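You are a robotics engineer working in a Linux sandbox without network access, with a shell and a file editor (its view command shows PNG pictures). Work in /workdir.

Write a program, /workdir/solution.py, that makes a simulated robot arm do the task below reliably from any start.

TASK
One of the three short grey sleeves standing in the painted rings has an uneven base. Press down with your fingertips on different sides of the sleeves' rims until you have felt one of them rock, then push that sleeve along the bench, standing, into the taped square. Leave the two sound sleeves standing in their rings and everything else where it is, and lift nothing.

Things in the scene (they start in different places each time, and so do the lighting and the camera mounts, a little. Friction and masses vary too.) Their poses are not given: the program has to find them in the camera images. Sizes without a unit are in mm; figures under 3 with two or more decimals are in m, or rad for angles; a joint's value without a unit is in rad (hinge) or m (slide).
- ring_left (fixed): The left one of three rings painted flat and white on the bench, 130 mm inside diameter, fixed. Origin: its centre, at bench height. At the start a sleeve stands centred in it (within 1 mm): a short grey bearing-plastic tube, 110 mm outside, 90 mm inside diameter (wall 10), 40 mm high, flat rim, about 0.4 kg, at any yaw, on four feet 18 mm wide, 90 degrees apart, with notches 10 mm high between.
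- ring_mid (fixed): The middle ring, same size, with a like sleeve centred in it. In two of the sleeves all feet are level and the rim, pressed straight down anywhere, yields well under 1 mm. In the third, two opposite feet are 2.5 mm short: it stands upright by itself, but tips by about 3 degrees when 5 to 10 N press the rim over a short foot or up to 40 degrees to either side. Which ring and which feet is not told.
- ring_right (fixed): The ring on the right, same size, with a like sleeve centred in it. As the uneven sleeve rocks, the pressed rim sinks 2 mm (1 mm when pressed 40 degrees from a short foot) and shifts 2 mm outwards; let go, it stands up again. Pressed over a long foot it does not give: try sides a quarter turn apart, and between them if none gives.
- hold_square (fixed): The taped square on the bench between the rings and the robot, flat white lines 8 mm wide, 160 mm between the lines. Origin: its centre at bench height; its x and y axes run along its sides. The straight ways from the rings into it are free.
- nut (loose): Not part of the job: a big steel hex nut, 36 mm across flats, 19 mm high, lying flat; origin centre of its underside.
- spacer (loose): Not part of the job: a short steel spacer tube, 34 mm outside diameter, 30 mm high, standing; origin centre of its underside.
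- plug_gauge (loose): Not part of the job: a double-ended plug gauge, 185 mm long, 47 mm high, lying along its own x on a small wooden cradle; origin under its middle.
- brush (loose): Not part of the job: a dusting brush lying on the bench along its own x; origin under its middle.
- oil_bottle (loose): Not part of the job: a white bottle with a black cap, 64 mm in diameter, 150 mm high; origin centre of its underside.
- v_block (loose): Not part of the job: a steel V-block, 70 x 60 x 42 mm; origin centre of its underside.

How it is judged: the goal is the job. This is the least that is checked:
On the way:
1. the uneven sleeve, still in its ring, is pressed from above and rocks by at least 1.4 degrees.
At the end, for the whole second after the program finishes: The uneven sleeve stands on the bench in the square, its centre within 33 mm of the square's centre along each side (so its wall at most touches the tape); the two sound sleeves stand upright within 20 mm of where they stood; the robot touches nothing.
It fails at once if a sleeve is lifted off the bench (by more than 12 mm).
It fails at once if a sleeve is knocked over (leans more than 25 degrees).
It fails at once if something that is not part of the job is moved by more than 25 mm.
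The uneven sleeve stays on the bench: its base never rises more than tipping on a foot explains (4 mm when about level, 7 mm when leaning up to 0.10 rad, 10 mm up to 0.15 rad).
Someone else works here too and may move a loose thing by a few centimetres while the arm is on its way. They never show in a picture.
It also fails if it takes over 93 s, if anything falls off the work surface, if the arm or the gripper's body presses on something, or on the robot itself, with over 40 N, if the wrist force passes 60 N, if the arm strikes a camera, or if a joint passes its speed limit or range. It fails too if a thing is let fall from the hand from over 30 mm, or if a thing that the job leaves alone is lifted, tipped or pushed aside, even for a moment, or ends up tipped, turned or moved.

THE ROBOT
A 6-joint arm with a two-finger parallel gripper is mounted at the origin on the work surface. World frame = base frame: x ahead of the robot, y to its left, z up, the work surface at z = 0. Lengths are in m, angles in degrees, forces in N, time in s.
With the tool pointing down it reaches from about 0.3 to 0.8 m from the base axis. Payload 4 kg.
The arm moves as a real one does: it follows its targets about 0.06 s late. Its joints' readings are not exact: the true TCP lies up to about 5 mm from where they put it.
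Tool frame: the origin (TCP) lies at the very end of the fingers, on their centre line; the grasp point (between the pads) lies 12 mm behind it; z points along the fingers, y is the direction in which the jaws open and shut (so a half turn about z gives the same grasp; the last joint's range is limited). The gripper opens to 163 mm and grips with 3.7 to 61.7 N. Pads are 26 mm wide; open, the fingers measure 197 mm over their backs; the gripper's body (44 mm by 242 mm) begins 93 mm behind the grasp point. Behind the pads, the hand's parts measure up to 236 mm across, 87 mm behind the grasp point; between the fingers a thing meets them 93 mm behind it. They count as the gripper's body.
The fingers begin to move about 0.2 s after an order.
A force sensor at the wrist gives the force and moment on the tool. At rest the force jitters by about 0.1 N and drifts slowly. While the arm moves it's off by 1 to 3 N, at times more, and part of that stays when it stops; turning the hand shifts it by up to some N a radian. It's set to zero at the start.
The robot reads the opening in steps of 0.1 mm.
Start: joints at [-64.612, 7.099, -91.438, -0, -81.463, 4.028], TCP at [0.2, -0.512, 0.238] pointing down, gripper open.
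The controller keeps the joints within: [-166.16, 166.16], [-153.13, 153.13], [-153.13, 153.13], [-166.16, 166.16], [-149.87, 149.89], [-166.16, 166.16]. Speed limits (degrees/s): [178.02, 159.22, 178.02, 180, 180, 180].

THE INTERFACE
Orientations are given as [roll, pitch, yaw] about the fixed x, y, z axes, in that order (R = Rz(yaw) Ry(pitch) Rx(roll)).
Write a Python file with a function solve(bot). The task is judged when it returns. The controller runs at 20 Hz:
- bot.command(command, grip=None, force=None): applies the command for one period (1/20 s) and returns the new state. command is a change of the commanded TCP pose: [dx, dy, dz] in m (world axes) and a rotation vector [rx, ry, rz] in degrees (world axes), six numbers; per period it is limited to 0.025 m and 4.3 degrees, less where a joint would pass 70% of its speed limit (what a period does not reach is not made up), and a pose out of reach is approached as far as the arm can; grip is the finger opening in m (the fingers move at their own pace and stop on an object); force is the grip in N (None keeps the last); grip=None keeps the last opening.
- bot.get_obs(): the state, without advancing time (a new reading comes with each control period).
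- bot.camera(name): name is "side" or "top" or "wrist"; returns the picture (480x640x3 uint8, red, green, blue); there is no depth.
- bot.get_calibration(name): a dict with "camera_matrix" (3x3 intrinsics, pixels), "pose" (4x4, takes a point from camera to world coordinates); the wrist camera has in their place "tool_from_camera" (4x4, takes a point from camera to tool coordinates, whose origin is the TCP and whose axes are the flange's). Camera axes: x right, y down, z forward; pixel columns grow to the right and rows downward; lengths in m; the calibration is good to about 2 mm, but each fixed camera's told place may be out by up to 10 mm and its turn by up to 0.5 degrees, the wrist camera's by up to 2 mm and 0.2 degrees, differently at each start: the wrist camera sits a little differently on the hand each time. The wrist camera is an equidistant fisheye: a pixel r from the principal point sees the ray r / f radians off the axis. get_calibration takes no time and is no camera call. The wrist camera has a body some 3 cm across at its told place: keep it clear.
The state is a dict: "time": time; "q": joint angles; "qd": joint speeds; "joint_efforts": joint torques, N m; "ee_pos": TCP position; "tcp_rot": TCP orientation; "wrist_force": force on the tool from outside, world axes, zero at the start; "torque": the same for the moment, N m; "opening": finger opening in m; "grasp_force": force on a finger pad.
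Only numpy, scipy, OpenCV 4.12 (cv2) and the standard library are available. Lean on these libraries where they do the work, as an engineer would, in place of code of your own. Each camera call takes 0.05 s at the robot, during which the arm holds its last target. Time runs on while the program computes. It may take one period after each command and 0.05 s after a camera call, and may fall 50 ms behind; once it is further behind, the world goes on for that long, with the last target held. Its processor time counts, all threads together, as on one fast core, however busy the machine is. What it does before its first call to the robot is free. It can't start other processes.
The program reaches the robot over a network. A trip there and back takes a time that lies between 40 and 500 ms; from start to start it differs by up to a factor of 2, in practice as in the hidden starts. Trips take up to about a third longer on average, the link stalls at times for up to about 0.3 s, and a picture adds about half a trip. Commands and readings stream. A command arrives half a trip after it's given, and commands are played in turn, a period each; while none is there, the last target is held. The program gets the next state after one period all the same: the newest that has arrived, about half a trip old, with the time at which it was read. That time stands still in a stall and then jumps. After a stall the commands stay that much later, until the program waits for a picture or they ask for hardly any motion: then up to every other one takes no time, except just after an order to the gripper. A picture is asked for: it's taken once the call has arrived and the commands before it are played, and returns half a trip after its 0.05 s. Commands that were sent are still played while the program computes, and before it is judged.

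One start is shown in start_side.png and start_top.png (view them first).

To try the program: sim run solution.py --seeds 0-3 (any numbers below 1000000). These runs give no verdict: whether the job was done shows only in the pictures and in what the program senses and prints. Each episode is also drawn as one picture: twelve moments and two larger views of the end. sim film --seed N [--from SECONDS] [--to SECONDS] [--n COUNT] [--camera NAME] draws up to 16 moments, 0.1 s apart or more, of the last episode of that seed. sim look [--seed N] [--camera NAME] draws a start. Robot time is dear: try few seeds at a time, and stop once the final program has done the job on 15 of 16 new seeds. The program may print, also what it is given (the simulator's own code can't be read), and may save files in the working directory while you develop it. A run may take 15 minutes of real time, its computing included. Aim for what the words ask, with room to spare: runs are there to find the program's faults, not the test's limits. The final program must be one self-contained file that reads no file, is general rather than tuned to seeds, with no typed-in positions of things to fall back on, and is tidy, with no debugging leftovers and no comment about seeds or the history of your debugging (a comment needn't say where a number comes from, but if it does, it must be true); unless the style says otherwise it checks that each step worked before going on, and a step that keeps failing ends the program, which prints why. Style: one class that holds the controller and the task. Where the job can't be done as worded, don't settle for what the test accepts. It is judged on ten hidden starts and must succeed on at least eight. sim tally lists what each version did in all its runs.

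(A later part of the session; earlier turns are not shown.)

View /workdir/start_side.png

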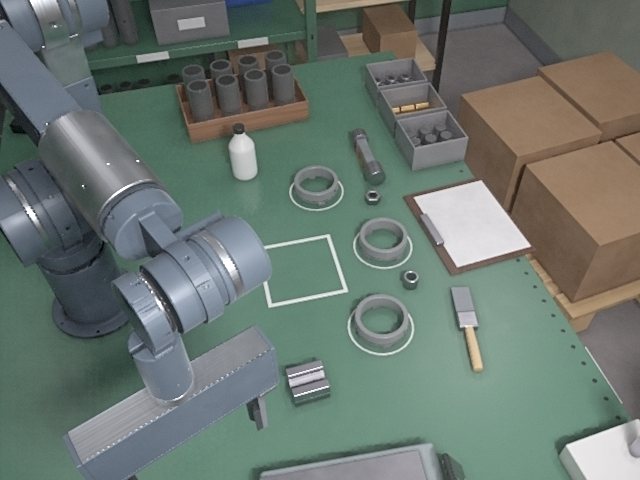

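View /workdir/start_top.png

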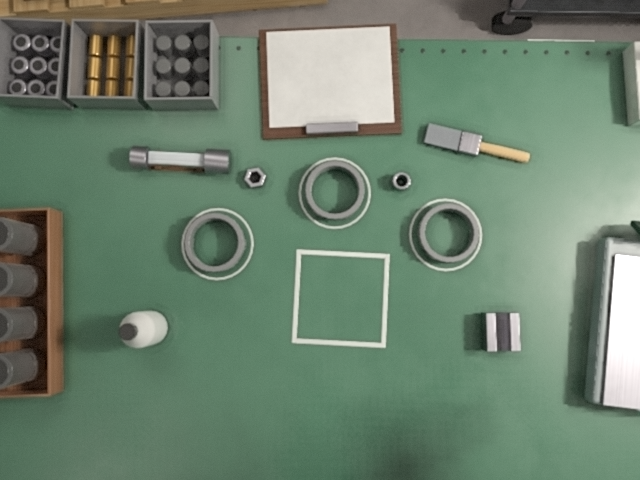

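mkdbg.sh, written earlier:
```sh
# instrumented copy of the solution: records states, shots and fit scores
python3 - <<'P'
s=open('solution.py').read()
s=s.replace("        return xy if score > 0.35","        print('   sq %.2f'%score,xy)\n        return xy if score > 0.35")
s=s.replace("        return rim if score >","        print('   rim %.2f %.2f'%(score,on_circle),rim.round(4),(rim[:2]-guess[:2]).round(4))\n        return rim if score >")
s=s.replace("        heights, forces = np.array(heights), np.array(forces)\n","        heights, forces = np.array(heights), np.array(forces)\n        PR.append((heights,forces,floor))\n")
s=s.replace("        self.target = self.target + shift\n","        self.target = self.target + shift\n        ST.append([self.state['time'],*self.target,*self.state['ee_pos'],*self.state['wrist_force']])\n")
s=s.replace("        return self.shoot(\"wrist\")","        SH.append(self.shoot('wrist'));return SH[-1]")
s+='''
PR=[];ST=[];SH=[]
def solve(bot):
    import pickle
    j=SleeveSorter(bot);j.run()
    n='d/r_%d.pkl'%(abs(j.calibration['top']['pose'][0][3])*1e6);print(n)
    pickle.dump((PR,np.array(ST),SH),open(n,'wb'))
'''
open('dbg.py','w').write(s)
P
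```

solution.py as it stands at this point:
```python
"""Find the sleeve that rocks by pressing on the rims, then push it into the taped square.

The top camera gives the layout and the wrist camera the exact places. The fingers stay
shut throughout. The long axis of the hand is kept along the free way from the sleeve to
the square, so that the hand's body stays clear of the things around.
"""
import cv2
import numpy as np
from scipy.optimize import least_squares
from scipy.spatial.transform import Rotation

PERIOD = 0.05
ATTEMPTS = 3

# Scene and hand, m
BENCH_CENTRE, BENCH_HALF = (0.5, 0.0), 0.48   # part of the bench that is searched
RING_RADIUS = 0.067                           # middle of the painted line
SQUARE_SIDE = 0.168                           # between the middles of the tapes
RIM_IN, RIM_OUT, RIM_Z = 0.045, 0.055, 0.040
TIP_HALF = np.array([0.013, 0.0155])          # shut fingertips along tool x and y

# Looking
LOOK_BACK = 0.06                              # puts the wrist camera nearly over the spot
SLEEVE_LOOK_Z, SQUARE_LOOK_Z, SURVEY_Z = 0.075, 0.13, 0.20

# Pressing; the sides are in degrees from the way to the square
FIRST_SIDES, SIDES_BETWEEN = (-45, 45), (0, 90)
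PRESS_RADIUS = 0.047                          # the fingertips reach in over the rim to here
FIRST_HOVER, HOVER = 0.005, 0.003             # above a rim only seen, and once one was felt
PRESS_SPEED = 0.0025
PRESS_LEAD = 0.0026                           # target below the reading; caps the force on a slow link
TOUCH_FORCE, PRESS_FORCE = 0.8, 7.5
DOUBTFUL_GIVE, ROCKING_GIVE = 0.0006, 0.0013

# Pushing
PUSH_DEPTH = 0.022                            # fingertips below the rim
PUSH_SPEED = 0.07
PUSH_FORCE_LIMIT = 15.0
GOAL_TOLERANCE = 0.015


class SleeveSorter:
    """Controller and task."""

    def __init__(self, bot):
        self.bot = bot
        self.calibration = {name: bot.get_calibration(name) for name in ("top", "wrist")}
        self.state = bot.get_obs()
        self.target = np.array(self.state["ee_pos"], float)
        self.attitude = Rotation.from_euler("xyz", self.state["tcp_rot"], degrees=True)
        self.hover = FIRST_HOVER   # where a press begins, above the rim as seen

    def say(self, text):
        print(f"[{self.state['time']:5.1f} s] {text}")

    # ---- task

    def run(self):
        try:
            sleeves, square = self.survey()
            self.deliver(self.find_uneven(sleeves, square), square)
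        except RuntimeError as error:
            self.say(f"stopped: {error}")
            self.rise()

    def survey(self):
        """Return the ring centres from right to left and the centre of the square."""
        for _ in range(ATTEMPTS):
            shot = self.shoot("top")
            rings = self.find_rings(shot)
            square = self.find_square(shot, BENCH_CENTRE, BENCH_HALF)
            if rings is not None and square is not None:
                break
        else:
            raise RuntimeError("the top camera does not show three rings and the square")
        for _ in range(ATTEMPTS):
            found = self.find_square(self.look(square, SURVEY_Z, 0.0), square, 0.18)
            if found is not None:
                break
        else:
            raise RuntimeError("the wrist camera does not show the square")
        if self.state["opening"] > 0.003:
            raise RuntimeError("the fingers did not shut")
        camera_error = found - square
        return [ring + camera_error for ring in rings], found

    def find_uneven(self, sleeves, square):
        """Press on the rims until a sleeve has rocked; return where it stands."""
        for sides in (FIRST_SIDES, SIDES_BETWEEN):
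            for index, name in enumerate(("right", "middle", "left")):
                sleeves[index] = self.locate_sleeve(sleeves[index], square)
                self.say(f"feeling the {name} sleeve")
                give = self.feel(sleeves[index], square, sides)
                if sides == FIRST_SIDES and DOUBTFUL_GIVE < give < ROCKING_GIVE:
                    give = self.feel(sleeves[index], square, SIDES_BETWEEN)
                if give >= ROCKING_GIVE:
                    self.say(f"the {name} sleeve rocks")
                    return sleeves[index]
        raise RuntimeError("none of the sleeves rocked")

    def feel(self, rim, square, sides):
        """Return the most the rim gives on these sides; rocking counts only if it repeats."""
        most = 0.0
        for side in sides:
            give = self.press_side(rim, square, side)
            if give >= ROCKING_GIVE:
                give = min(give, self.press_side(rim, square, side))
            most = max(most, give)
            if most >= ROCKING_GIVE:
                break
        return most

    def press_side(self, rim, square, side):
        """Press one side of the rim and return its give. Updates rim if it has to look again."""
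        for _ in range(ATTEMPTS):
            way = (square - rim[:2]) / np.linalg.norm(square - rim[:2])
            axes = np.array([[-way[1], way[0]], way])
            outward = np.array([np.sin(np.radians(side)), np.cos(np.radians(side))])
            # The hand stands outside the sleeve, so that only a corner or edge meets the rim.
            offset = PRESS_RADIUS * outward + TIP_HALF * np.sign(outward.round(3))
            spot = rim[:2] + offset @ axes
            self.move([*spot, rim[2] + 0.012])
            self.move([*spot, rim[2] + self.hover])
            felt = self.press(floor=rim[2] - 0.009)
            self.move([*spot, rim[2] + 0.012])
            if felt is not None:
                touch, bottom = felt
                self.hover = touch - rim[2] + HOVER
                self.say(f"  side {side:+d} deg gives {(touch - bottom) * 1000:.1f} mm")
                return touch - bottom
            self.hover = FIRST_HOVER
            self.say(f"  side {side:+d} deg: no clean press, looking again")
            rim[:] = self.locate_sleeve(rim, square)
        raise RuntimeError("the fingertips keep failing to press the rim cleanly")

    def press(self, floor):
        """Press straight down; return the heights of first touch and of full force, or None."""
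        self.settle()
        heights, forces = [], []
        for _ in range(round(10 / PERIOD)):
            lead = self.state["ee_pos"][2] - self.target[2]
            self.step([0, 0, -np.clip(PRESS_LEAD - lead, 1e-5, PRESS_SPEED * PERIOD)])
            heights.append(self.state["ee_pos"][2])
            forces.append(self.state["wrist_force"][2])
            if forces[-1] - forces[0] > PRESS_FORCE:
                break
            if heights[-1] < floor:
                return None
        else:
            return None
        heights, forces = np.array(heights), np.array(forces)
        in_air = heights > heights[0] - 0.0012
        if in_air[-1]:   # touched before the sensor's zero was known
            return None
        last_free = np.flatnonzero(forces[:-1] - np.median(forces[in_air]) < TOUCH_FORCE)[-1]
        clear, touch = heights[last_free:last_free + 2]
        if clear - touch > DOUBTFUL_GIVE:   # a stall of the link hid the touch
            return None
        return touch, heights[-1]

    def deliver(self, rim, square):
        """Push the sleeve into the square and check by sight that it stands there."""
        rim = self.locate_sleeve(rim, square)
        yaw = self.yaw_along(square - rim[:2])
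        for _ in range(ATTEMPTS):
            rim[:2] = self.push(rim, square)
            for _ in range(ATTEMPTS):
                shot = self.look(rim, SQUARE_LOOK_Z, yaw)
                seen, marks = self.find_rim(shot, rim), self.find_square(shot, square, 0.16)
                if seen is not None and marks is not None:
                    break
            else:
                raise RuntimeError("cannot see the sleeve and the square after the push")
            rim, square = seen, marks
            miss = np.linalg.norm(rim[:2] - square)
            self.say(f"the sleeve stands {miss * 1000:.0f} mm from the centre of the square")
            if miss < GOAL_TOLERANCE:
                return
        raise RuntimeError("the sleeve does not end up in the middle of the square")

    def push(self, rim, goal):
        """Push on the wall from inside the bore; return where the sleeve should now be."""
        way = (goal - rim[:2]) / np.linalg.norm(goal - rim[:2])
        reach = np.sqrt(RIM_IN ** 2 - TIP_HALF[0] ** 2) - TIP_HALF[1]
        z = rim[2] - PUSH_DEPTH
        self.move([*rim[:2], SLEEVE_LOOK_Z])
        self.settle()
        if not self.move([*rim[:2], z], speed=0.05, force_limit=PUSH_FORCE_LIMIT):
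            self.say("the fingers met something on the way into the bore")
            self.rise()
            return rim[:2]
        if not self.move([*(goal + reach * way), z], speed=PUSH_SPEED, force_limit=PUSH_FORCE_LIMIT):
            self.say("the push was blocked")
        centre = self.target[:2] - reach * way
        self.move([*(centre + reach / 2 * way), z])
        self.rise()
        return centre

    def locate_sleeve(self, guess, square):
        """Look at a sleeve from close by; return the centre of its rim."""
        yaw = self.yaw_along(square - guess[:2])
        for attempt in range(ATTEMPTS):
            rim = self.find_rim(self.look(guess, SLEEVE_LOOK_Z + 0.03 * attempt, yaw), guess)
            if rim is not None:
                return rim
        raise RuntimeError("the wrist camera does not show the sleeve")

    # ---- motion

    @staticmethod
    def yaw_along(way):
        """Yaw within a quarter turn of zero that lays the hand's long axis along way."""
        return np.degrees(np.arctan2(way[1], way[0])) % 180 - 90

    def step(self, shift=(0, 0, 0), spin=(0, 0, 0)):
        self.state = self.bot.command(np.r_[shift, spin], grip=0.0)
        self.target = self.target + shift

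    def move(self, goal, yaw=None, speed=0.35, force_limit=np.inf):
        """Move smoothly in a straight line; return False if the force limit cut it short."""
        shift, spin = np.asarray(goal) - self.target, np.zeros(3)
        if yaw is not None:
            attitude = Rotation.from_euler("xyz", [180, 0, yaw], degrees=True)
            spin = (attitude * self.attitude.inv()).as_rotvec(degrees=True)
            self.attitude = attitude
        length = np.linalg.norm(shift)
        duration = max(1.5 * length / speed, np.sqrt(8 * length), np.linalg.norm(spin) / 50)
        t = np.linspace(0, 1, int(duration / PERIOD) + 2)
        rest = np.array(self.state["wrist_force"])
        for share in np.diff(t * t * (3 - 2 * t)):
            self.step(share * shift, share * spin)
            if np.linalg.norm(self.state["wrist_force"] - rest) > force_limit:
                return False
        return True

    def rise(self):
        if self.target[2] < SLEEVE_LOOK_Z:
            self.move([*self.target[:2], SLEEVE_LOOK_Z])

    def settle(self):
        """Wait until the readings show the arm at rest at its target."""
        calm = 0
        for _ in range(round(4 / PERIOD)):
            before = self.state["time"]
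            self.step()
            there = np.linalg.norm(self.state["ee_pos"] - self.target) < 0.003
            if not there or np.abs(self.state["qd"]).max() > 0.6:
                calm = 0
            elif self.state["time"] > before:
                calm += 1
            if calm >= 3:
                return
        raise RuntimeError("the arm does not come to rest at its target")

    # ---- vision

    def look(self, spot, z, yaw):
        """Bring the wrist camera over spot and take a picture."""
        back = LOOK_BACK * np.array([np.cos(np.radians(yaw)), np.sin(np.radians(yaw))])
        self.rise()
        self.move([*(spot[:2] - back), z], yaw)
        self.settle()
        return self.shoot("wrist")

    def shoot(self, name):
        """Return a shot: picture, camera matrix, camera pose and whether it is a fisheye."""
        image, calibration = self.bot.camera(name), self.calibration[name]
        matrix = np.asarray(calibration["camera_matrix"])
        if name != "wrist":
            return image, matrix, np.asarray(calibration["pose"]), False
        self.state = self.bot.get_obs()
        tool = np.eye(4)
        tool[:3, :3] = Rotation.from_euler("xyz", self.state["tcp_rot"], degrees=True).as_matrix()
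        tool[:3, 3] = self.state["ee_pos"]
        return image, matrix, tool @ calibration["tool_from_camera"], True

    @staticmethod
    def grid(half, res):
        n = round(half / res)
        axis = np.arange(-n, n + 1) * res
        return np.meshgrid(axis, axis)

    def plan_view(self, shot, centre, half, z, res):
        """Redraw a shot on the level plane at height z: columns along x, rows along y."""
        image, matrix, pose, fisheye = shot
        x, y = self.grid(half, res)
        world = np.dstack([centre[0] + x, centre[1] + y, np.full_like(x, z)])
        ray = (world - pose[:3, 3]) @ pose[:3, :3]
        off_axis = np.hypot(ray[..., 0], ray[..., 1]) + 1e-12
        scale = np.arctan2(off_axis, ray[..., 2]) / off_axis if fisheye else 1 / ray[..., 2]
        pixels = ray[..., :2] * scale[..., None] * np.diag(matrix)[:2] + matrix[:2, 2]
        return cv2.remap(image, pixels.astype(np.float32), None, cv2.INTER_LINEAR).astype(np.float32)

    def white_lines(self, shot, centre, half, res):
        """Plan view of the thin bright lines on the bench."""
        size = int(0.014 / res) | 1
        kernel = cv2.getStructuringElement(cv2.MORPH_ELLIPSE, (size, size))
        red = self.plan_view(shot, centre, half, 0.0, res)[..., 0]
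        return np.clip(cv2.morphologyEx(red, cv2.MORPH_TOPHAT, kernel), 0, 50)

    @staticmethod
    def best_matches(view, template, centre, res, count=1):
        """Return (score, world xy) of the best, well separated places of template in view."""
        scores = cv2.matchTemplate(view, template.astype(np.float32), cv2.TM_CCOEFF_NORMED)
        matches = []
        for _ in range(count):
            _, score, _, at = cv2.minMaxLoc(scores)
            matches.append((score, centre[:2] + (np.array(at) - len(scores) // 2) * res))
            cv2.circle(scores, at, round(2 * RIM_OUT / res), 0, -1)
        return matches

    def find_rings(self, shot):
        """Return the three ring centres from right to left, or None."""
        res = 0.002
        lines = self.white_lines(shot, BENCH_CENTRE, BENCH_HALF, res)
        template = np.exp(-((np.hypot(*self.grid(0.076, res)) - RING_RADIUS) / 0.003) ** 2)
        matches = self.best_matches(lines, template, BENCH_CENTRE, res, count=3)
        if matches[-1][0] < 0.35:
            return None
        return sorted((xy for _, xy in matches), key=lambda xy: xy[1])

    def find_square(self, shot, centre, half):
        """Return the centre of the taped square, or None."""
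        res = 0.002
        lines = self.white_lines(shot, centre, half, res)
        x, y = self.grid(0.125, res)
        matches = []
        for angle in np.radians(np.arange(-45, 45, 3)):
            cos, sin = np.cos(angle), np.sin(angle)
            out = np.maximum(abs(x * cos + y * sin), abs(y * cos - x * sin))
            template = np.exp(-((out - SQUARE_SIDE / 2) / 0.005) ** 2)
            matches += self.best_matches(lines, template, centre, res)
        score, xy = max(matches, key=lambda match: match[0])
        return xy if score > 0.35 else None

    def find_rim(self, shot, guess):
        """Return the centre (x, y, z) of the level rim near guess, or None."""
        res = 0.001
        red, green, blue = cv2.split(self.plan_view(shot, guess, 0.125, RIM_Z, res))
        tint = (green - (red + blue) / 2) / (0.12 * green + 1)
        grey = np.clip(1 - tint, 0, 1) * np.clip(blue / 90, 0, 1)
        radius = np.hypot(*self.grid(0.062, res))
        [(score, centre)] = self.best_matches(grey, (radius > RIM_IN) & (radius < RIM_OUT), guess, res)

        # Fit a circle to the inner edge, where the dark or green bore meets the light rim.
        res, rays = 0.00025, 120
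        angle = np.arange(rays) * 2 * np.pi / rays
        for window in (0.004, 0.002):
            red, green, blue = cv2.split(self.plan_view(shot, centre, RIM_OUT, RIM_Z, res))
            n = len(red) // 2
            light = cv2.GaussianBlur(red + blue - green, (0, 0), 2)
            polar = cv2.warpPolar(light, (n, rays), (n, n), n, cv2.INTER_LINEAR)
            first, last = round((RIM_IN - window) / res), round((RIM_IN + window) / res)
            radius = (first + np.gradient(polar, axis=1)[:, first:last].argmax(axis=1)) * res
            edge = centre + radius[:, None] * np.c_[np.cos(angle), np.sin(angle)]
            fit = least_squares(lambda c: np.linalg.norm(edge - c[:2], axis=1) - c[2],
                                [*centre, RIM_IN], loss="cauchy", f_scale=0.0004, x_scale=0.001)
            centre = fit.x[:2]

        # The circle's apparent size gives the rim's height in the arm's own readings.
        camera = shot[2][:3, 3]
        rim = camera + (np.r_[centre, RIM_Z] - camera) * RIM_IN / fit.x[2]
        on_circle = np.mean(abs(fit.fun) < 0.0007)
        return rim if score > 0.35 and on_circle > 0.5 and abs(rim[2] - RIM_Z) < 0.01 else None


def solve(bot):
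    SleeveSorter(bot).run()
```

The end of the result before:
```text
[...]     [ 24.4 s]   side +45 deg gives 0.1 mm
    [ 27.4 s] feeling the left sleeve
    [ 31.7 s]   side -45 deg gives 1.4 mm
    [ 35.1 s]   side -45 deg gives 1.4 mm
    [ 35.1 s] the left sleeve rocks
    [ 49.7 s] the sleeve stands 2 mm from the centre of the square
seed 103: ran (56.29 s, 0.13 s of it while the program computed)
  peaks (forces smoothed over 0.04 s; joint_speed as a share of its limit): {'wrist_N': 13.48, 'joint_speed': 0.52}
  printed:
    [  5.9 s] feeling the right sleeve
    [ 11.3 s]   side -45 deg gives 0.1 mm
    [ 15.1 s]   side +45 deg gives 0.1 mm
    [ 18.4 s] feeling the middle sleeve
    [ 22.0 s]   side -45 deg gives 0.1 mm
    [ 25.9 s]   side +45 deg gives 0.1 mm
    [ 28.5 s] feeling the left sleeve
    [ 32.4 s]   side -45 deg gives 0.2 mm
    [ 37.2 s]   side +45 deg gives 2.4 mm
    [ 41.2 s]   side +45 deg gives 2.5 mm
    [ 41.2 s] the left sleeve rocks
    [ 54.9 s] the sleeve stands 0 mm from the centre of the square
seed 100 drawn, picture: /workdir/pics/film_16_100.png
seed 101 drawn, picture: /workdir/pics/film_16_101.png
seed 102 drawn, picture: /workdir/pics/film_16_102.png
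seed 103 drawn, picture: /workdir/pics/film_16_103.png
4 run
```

```bash
cd /workdir; sed -i 's/0.0006, 0.0013/0.0006, 0.0015/' solution.py; md5sum solution.py; sim run solution.py --seeds 200-207 | grep -v "feeling\|printed"
```

```text
365bcc851a123b9ff3b2cd2c7cc56fc4  solution.py
seed 200: ran (44.11 s, 0.2 s of it while the program computed)
  peaks (forces smoothed over 0.04 s; joint_speed as a share of its limit): {'wrist_N': 11.96, 'joint_speed': 0.52}
    [ 10.2 s]   side -45 deg gives 0.1 mm
    [ 14.0 s]   side +45 deg gives 0.1 mm
    [ 20.9 s]   side -45 deg gives 0.1 mm
    [ 25.7 s]   side +45 deg gives 2.5 mm
    [ 29.8 s]   side +45 deg gives 2.6 mm
    [ 29.8 s] the middle sleeve rocks
    [ 42.7 s] the sleeve stands 2 mm from the centre of the square
seed 201: ran (52.41 s, 0.15 s of it while the program computed)
  peaks (forces smoothed over 0.04 s; joint_speed as a share of its limit): {'wrist_N': 13.32, 'joint_speed': 0.52}
    [ 10.5 s]   side -45 deg gives 0.1 mm
    [ 14.3 s]   side +45 deg gives 0.1 mm
    [ 21.3 s]   side -45 deg gives 0.1 mm
    [ 25.5 s]   side +45 deg gives 0.1 mm
    [ 33.2 s]   side -45 deg gives 2.5 mm
    [ 37.3 s]   side -45 deg gives 2.6 mm
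    [ 37.3 s] the left sleeve rocks
    [ 51.0 s] the sleeve stands 2 mm from the centre of the square
seed 202: ran (29.54 s, 0.19 s of it while the program computed)
  peaks (forces smoothed over 0.04 s; joint_speed as a share of its limit): {'wrist_N': 12.43, 'joint_speed': 0.29}
    [ 11.3 s]   side -45 deg gives 2.4 mm
    [ 15.4 s]   side -45 deg gives 2.5 mm
    [ 15.4 s] the right sleeve rocks
    [ 28.1 s] the sleeve stands 2 mm from the centre of the square
seed 203: ran (52.81 s, 0.21 s of it while the program computed)
  peaks (forces smoothed over 0.04 s; joint_speed as a share of its limit): {'wrist_N': 13.03, 'joint_speed': 0.52}
    [ 10.1 s]   side -45 deg gives 0.1 mm
    [ 14.1 s]   side +45 deg gives 0.1 mm
    [ 21.1 s]   side -45 deg gives 0.1 mm
    [ 25.2 s]   side +45 deg gives 0.1 mm
    [ 32.8 s]   side -45 deg gives 2.2 mm
    [ 36.9 s]   side -45 deg gives 2.5 mm
    [ 36.9 s] the left sleeve rocks
    [ 51.4 s] the sleeve stands 1 mm from the centre of the square
seed 204: ran (30.18 s, 0.12 s of it while the program computed)
  peaks (forces smoothed over 0.04 s; joint_speed as a share of its limit): {'wrist_N': 15.13, 'joint_speed': 0.29}
    [ 11.1 s]   side -45 deg gives 1.7 mm
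    [ 14.8 s]   side -45 deg gives 1.7 mm
    [ 14.8 s] the right sleeve rocks
    [ 28.7 s] the sleeve stands 1 mm from the centre of the square
seed 205: ran (38.53 s, 0.13 s of it while the program computed)
  peaks (forces smoothed over 0.04 s; joint_speed as a share of its limit): {'wrist_N': 14.03, 'joint_speed': 0.31}
    [ 11.9 s]   side -45 deg gives 0.2 mm
    [ 16.8 s]   side +45 deg gives 2.3 mm
    [ 20.9 s]   side +45 deg gives 2.6 mm
    [ 20.9 s] the right sleeve rocks
    [ 37.1 s] the sleeve stands 1 mm from the centre of the square
seed 206: ran (31.74 s, 0.07 s of it while the program computed)
  peaks (forces smoothed over 0.04 s; joint_speed as a share of its limit): {'wrist_N': 12.99, 'joint_speed': 0.31}
    [ 11.8 s]   side -45 deg gives 1.8 mm
    [ 15.7 s]   side -45 deg gives 1.8 mm
    [ 15.7 s] the right sleeve rocks
    [ 30.3 s] the sleeve stands 1 mm from the centre of the square
seed 207: ran (35.87 s, 0.14 s of it while the program computed)
  peaks (forces smoothed over 0.04 s; joint_speed as a share of its limit): {'wrist_N': 12.49, 'joint_speed': 0.29}
    [ 11.2 s]   side -45 deg gives 0.5 mm
    [ 16.1 s]   side +45 deg gives 2.2 mm
    [ 20.2 s]   side +45 deg gives 2.4 mm
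    [ 20.2 s] the right sleeve rocks
    [ 34.4 s] the sleeve stands 4 mm from the centre of the square
seed 200 drawn, picture: /workdir/pics/film_24_200.png
seed 201 drawn, picture: /workdir/pics/film_24_201.png
seed 202 drawn, picture: /workdir/pics/film_24_202.png
seed 203 drawn, picture: /workdir/pics/film_24_203.png
seed 204 drawn, picture: /workdir/pics/film_24_204.png
seed 205 drawn, picture: /workdir/pics/film_24_205.png
seed 206 drawn, picture: /workdir/pics/film_24_206.png
seed 207 drawn, picture: /workdir/pics/film_24_207.png
8 run
```

```bash
cd /workdir; sim run solution.py --seeds 208-215 | grep -v "feeling\|printed"; python3 - <<'E'
import cv2,glob,numpy as np
for k,rg in enumerate((range(200,208),range(208,216))):
    T=[]
    for s in rg:
        im=cv2.imread(glob.glob(f'pics/film_*_{s}.png')[0])
        T+=[cv2.putText(im[675:,600:].copy(),str(s),(500,440),0,1,(0,255,255),2)]
    T.append(T[0]*0)
    cv2.imwrite(f'end{k}.png',np.vstack([np.hstack(T[3*i:3*i+3]) for i in range(3)]))
E
```

View /workdir/end0.png

View /workdir/end1.png

```text
seed 208: ran (41.97 s, 0.18 s of it while the program computed)
  peaks (forces smoothed over 0.04 s; joint_speed as a share of its limit): {'wrist_N': 13.02, 'joint_speed': 0.5}
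    [ 11.4 s]   side -45 deg gives 0.1 mm
    [ 15.6 s]   side +45 deg gives 0.1 mm
    [ 23.6 s]   side -45 deg gives 2.1 mm
    [ 27.4 s]   side -45 deg gives 2.1 mm
    [ 27.4 s] the middle sleeve rocks
    [ 40.5 s] the sleeve stands 0 mm from the centre of the square
seed 209: ran (42.61 s, 0.14 s of it while the program computed)
  peaks (forces smoothed over 0.04 s; joint_speed as a share of its limit): {'wrist_N': 15.31, 'joint_speed': 0.31}
    [ 11.9 s]   side -45 deg gives 0.1 mm
    [ 16.1 s]   side +45 deg gives 0.1 mm
    [ 23.9 s]   side -45 deg gives 2.3 mm
    [ 28.2 s]   side -45 deg gives 2.5 mm
    [ 28.2 s] the middle sleeve rocks
    [ 41.2 s] the sleeve stands 1 mm from the centre of the square
seed 210: ran (30.57 s, 0.2 s of it while the program computed)
  peaks (forces smoothed over 0.04 s; joint_speed as a share of its limit): {'wrist_N': 12.34, 'joint_speed': 0.28}
    [ 11.6 s]   side -45 deg gives 2.4 mm
    [ 15.6 s]   side -45 deg gives 2.5 mm
    [ 15.6 s] the right sleeve rocks
    [ 29.1 s] the sleeve stands 3 mm from the centre of the square
seed 211: ran (55.65 s, 0.14 s of it while the program computed)
  peaks (forces smoothed over 0.04 s; joint_speed as a share of its limit): {'wrist_N': 13.73, 'joint_speed': 0.53}
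    [ 11.0 s]   side -45 deg gives 0.1 mm
    [ 15.1 s]   side +45 deg gives 0.1 mm
    [ 21.5 s]   side -45 deg gives 0.1 mm
    [ 25.5 s]   side +45 deg gives 0.1 mm
    [ 32.2 s]   side -45 deg gives 0.1 mm
    [ 37.1 s]   side +45 deg gives 2.5 mm
    [ 41.1 s]   side +45 deg gives 2.6 mm
    [ 41.1 s] the left sleeve rocks
    [ 54.2 s] the sleeve stands 1 mm from the centre of the square
seed 212: ran (47.33 s, 0.18 s of it while the program computed)
  peaks (forces smoothed over 0.04 s; joint_speed as a share of its limit): {'wrist_N': 14.67, 'joint_speed': 0.31}
    [ 11.4 s]   side -45 deg gives 0.1 mm
    [ 15.5 s]   side +45 deg gives 0.2 mm
    [ 22.8 s]   side -45 deg gives 0.1 mm
    [ 28.0 s]   side +45 deg gives 2.4 mm
    [ 32.5 s]   side +45 deg gives 2.7 mm
    [ 32.5 s] the middle sleeve rocks
    [ 45.9 s] the sleeve stands 4 mm from the centre of the square
seed 213: ran (39.18 s, 0.18 s of it while the program computed)
  peaks (forces smoothed over 0.04 s; joint_speed as a share of its limit): {'wrist_N': 13.45, 'joint_speed': 0.33}
    [ 12.5 s]   side -45 deg gives 1.0 mm
    [ 17.4 s]   side +45 deg gives 2.3 mm
    [ 21.6 s]   side +45 deg gives 2.4 mm
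    [ 21.6 s] the right sleeve rocks
    [ 37.7 s] the sleeve stands 2 mm from the centre of the square
seed 214: ran (46.09 s, 0.17 s of it while the program computed)
  peaks (forces smoothed over 0.04 s; joint_speed as a share of its limit): {'wrist_N': 13.9, 'joint_speed': 0.31}
    [ 11.3 s]   side -45 deg gives 0.1 mm
    [ 15.3 s]   side +45 deg gives 0.1 mm
    [ 22.3 s]   side -45 deg gives 0.2 mm
    [ 27.3 s]   side +45 deg gives 2.4 mm
    [ 31.5 s]   side +45 deg gives 2.6 mm
    [ 31.5 s] the middle sleeve rocks
    [ 44.6 s] the sleeve stands 1 mm from the centre of the square
seed 215: ran (34.27 s, 0.12 s of it while the program computed)
  peaks (forces smoothed over 0.04 s; joint_speed as a share of its limit): {'wrist_N': 14.99, 'joint_speed': 0.29}
    [ 10.4 s]   side -45 deg gives 0.2 mm
    [ 15.6 s]   side +45 deg gives 2.3 mm
    [ 19.6 s]   side +45 deg gives 2.5 mm
    [ 19.6 s] the right sleeve rocks
    [ 32.8 s] the sleeve stands 2 mm from the centre of the square
seed 208 drawn, picture: /workdir/pics/film_32_208.png
seed 209 drawn, picture: /workdir/pics/film_32_209.png
seed 210 drawn, picture: /workdir/pics/film_32_210.png
seed 211 drawn, picture: /workdir/pics/film_32_211.png
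seed 212 drawn, picture: /workdir/pics/film_32_212.png
seed 213 drawn, picture: /workdir/pics/film_32_213.png
seed 214 drawn, picture: /workdir/pics/film_32_214.png
seed 215 drawn, picture: /workdir/pics/film_32_215.png
8 run
```

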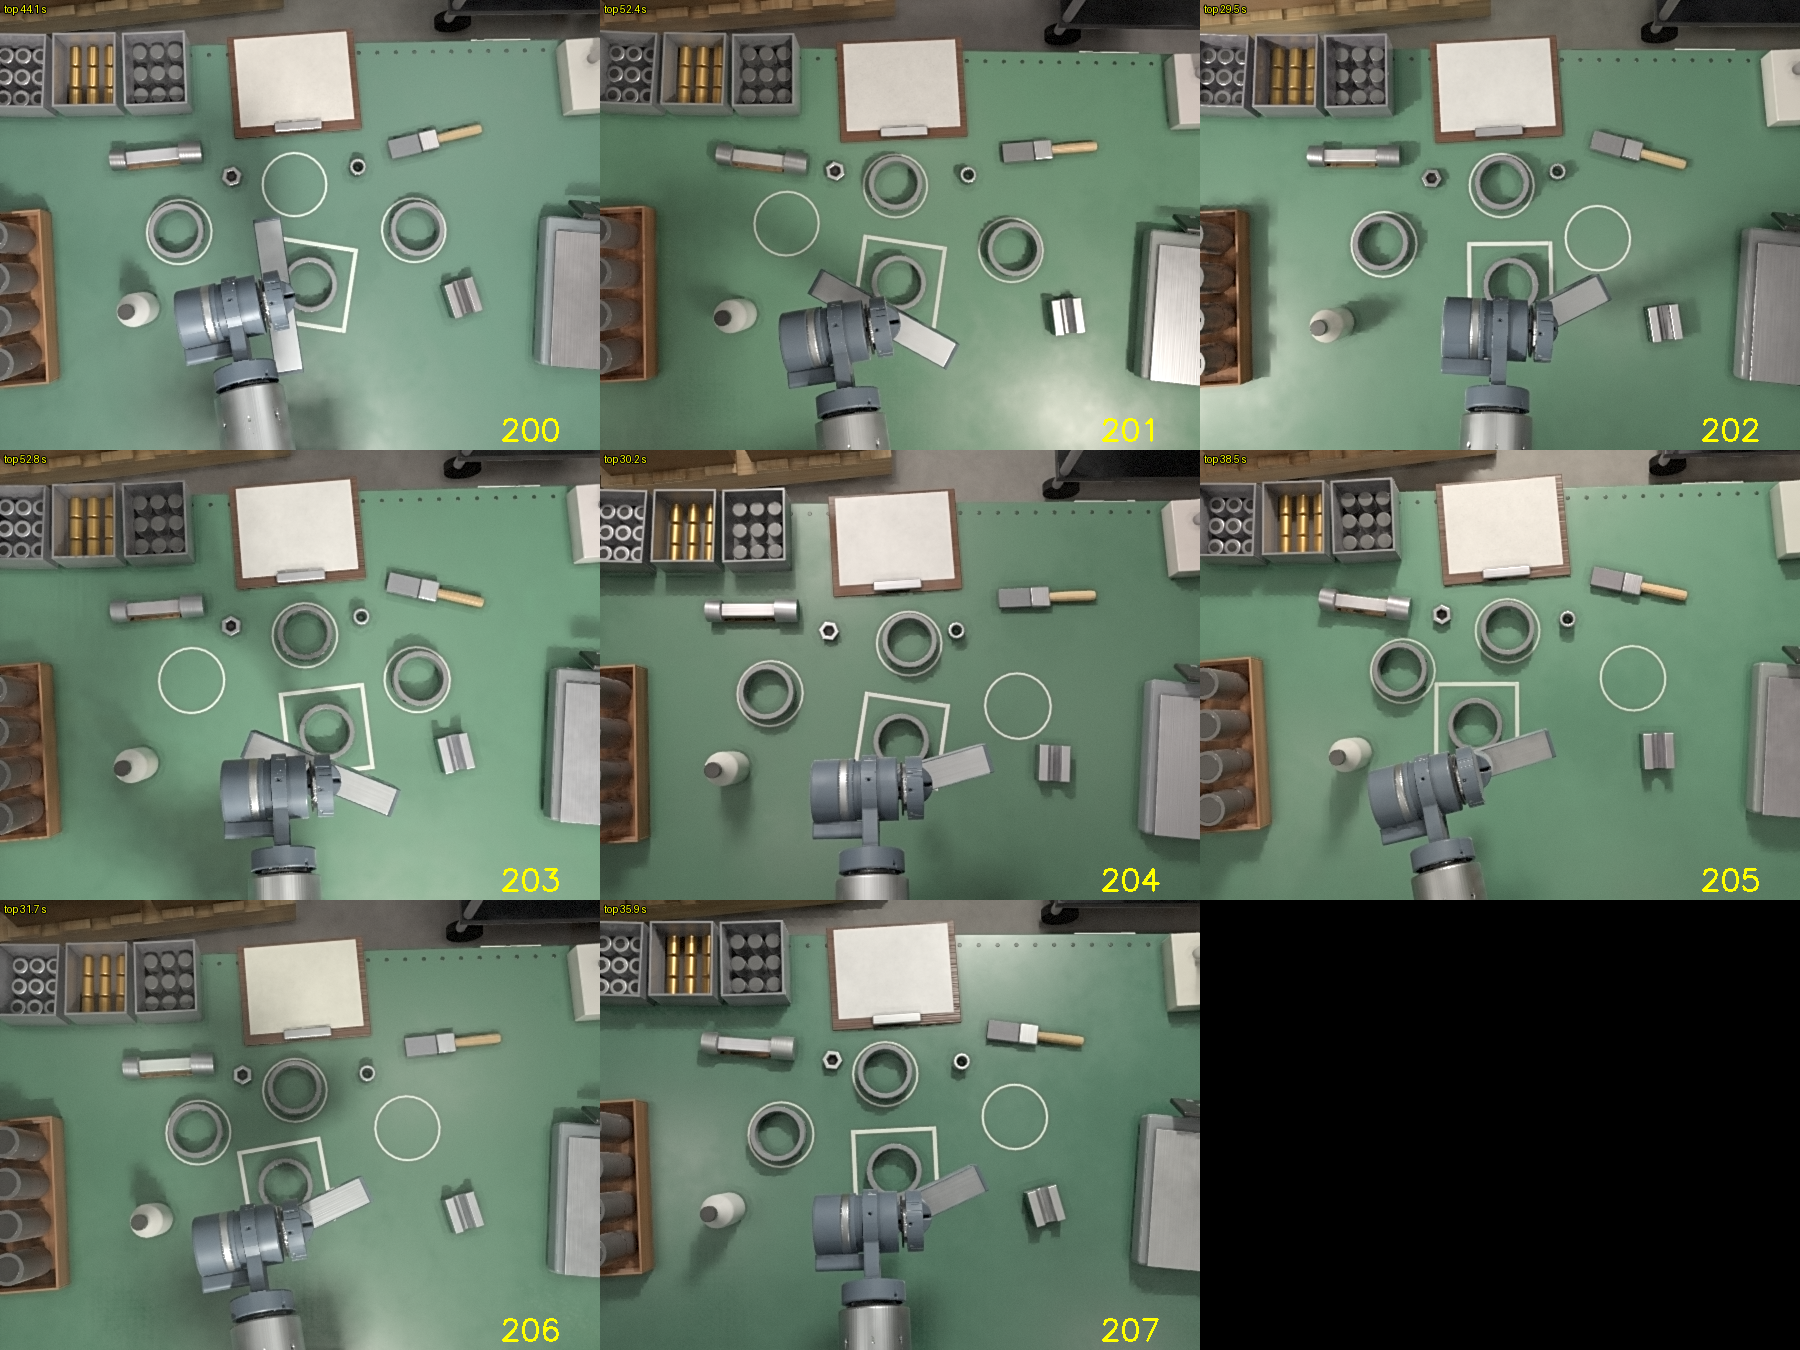

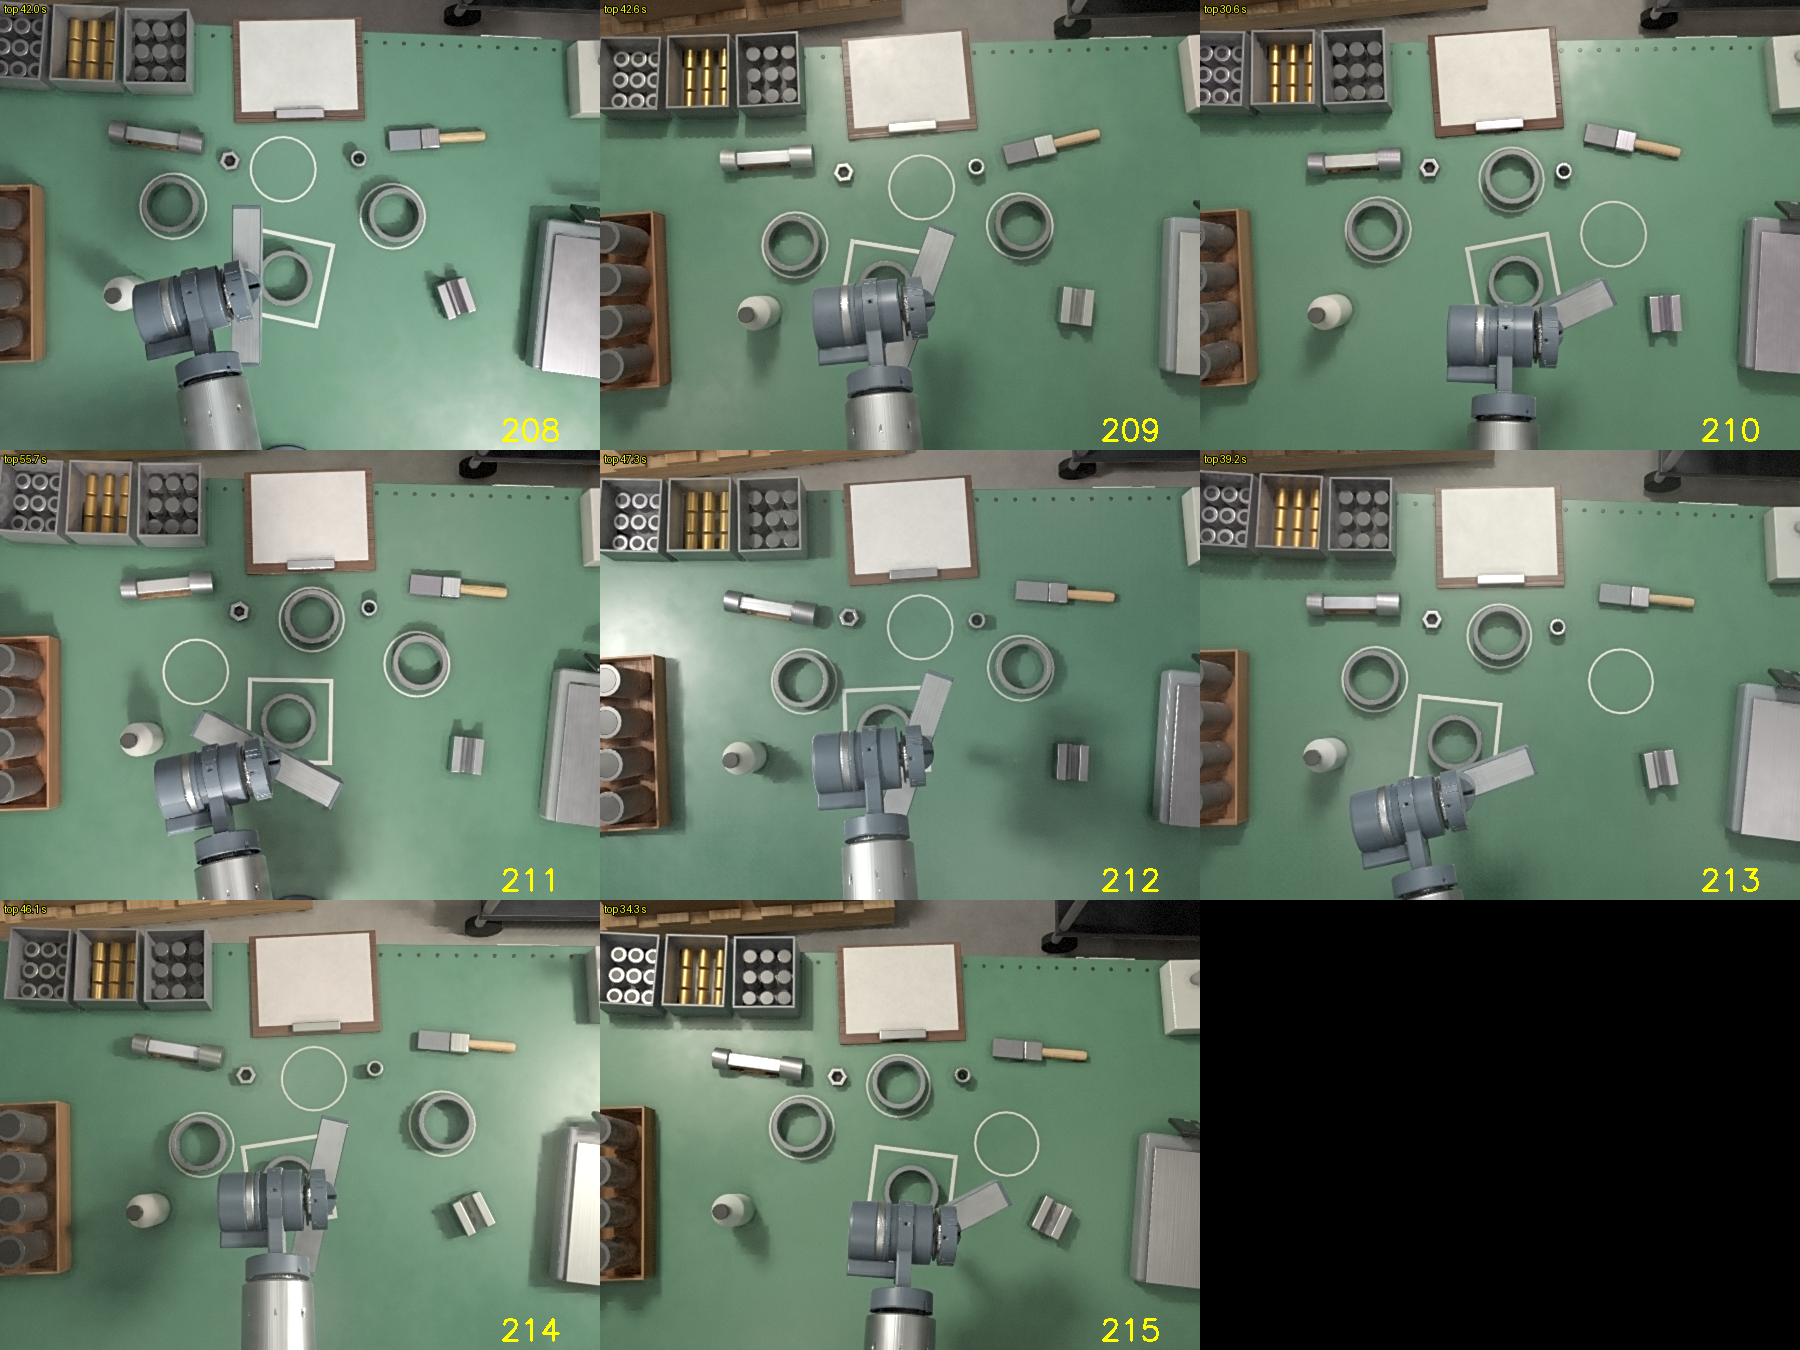

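```bash
cd /workdir; python3 - <<'E'
import cv2,glob,numpy as np,subprocess
T=[]
for s in range(200,216):
    a=cv2.imread(subprocess.check_output(f'sim look --seed {s} --camera top',shell=True,text=True).split()[-1])
    b=cv2.imread(glob.glob(f'pics/film_*_{s}.png')[0])[675:,600:]
    a=cv2.resize(a,b.shape[1::-1],interpolation=cv2.INTER_AREA)
    d=cv2.absdiff(cv2.GaussianBlur(a,(0,0),1),cv2.GaussianBlur(b,(0,0),1)).max(2)
    T.append(cv2.putText(cv2.convertScaleAbs(d,alpha=4)[90:380,70:530].copy(),str(s),(5,20),0,.7,255,2))
cv2.imwrite('m.png',np.vstack([np.hstack(T[4*i:4*i+4]) for i in range(4)]))
E
sim film --seed 211 --from 45 --to 52.5 --n 12 --camera wrist; sim tally; md5sum solution.py
```

View /workdir/m.png

```text
picture: /workdir/pics/part_0_211.png
version 1, p1.py: 1 runs, on seeds 1; peak wrist force 1 N, highest fall 0 mm, largest shift of a thing to be left alone 0 mm
version 2, p2.py: 1 runs, on seeds 1; peak wrist force 16 N, highest fall 0 mm, largest shift of a thing to be left alone 0 mm
version 3, dbg.py: 4 runs, on seeds 0-3; peak wrist force 17 N, highest fall 0 mm, largest shift of a thing to be left alone 0 mm
version 4, dbg2.py: 2 runs, on seeds 4-5; peak wrist force 16 N, highest fall 0 mm, largest shift of a thing to be left alone 0 mm
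version 5, dbg.py: 4 runs, on seeds 6-9; peak wrist force 16 N, highest fall 0 mm, largest shift of a thing to be left alone 0 mm
version 6, solution.py: 4 runs, on seeds 100-103; peak wrist force 15 N, highest fall 0 mm, largest shift of a thing to be left alone 0 mm
version 7, solution.py as it stands: 16 runs, on seeds 200-215; peak wrist force 15 N, highest fall 0 mm, largest shift of a thing to be left alone 0 mm
365bcc851a123b9ff3b2cd2c7cc56fc4  solution.py
```

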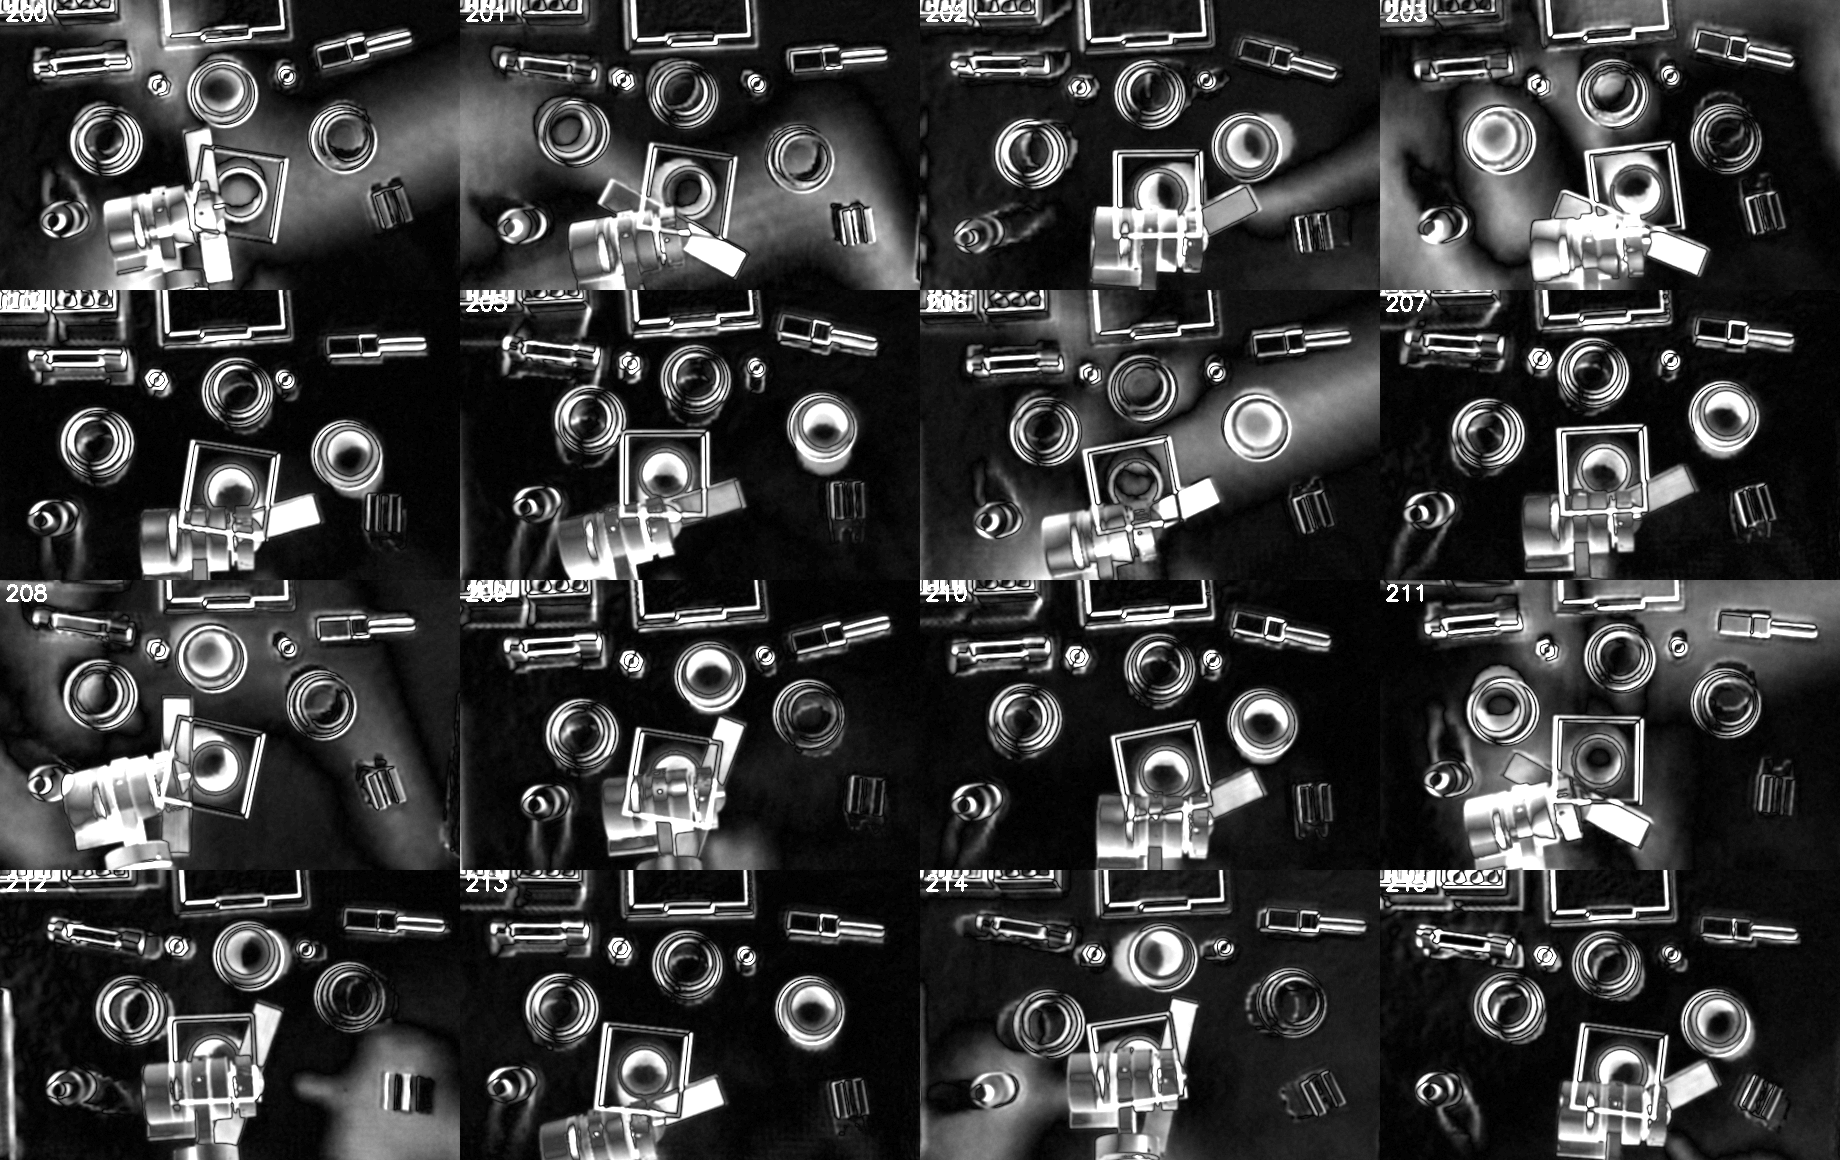

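View /workdir/pics/part_0_211.png

```bash
cd /workdir; rm -rf base.py p1.py p2.py v1.py v2.py pl.py pl2.py dbg.py dbg2.py mkdbg.sh m.png m2.png end?.png d __pycache__; ls; sed -n 10,42p solution.py; sed -n 105,160p solution.py
```

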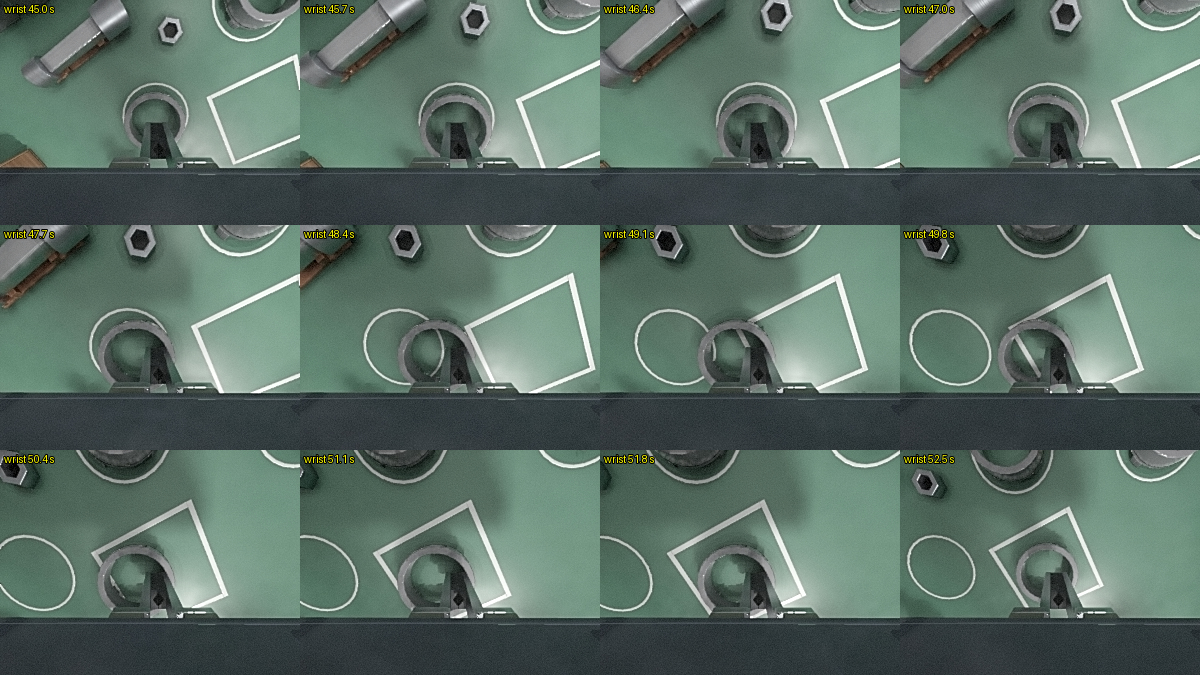

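```text
pics
solution.py
start_side.png
start_top.png
from scipy.spatial.transform import Rotation

PERIOD = 0.05
ATTEMPTS = 3

# Scene and hand, m
BENCH_CENTRE, BENCH_HALF = (0.5, 0.0), 0.48   # part of the bench that is searched
RING_RADIUS = 0.067                           # middle of the painted line
SQUARE_SIDE = 0.168                           # between the middles of the tapes
RIM_IN, RIM_OUT, RIM_Z = 0.045, 0.055, 0.040
TIP_HALF = np.array([0.013, 0.0155])          # shut fingertips along tool x and y

# Looking
LOOK_BACK = 0.06                              # puts the wrist camera nearly over the spot
SLEEVE_LOOK_Z, SQUARE_LOOK_Z, SURVEY_Z = 0.075, 0.13, 0.20

# Pressing; the sides are in degrees from the way to the square
FIRST_SIDES, SIDES_BETWEEN = (-45, 45), (0, 90)
PRESS_RADIUS = 0.047                          # the fingertips reach in over the rim to here
FIRST_HOVER, HOVER = 0.005, 0.003             # above a rim only seen, and once one was felt
PRESS_SPEED = 0.0025
PRESS_LEAD = 0.0026                           # target below the reading; caps the force on a slow link
TOUCH_FORCE, PRESS_FORCE = 0.8, 7.5
DOUBTFUL_GIVE, ROCKING_GIVE = 0.0006, 0.0015

# Pushing
PUSH_DEPTH = 0.022                            # fingertips below the rim
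PUSH_SPEED = 0.07
PUSH_FORCE_LIMIT = 15.0
GOAL_TOLERANCE = 0.015


class SleeveSorter:
            give = self.press_side(rim, square, side)
            if give >= ROCKING_GIVE:
                give = min(give, self.press_side(rim, square, side))
            most = max(most, give)
            if most >= ROCKING_GIVE:
                break
        return most

    def press_side(self, rim, square, side):
        """Press one side of the rim and return its give. Updates rim if it has to look again."""
        for _ in range(ATTEMPTS):
            way = (square - rim[:2]) / np.linalg.norm(square - rim[:2])
            axes = np.array([[-way[1], way[0]], way])
            outward = np.array([np.sin(np.radians(side)), np.cos(np.radians(side))])
            # The hand stands outside the sleeve, so that only a corner or edge meets the rim.
            offset = PRESS_RADIUS * outward + TIP_HALF * np.sign(outward.round(3))
            spot = rim[:2] + offset @ axes
            self.move([*spot, rim[2] + 0.012])
            self.move([*spot, rim[2] + self.hover])
            felt = self.press(floor=rim[2] - 0.009)
            self.move([*spot, rim[2] + 0.012])
            if felt is not None:
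                touch, bottom = felt
                self.hover = touch - rim[2] + HOVER
                self.say(f"  side {side:+d} deg gives {(touch - bottom) * 1000:.1f} mm")
                return touch - bottom
            self.hover = FIRST_HOVER
            self.say(f"  side {side:+d} deg: no clean press, looking again")
            rim[:] = self.locate_sleeve(rim, square)
        raise RuntimeError("the fingertips keep failing to press the rim cleanly")

    def press(self, floor):
        """Press straight down; return the heights of first touch and of full force, or None."""
        self.settle()
        heights, forces = [], []
        for _ in range(round(10 / PERIOD)):
            lead = self.state["ee_pos"][2] - self.target[2]
            self.step([0, 0, -np.clip(PRESS_LEAD - lead, 1e-5, PRESS_SPEED * PERIOD)])
            heights.append(self.state["ee_pos"][2])
            forces.append(self.state["wrist_force"][2])
            if forces[-1] - forces[0] > PRESS_FORCE:
                break
            if heights[-1] < floor:
                return None
        else:
            return None
        heights, forces = np.array(heights), np.array(forces)
        in_air = heights > heights[0] - 0.0012
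        if in_air[-1]:   # touched before the sensor's zero was known
            return None
        last_free = np.flatnonzero(forces[:-1] - np.median(forces[in_air]) < TOUCH_FORCE)[-1]
        clear, touch = heights[last_free:last_free + 2]
        if clear - touch > DOUBTFUL_GIVE:   # a stall of the link hid the touch
            return None
        return touch, heights[-1]
```

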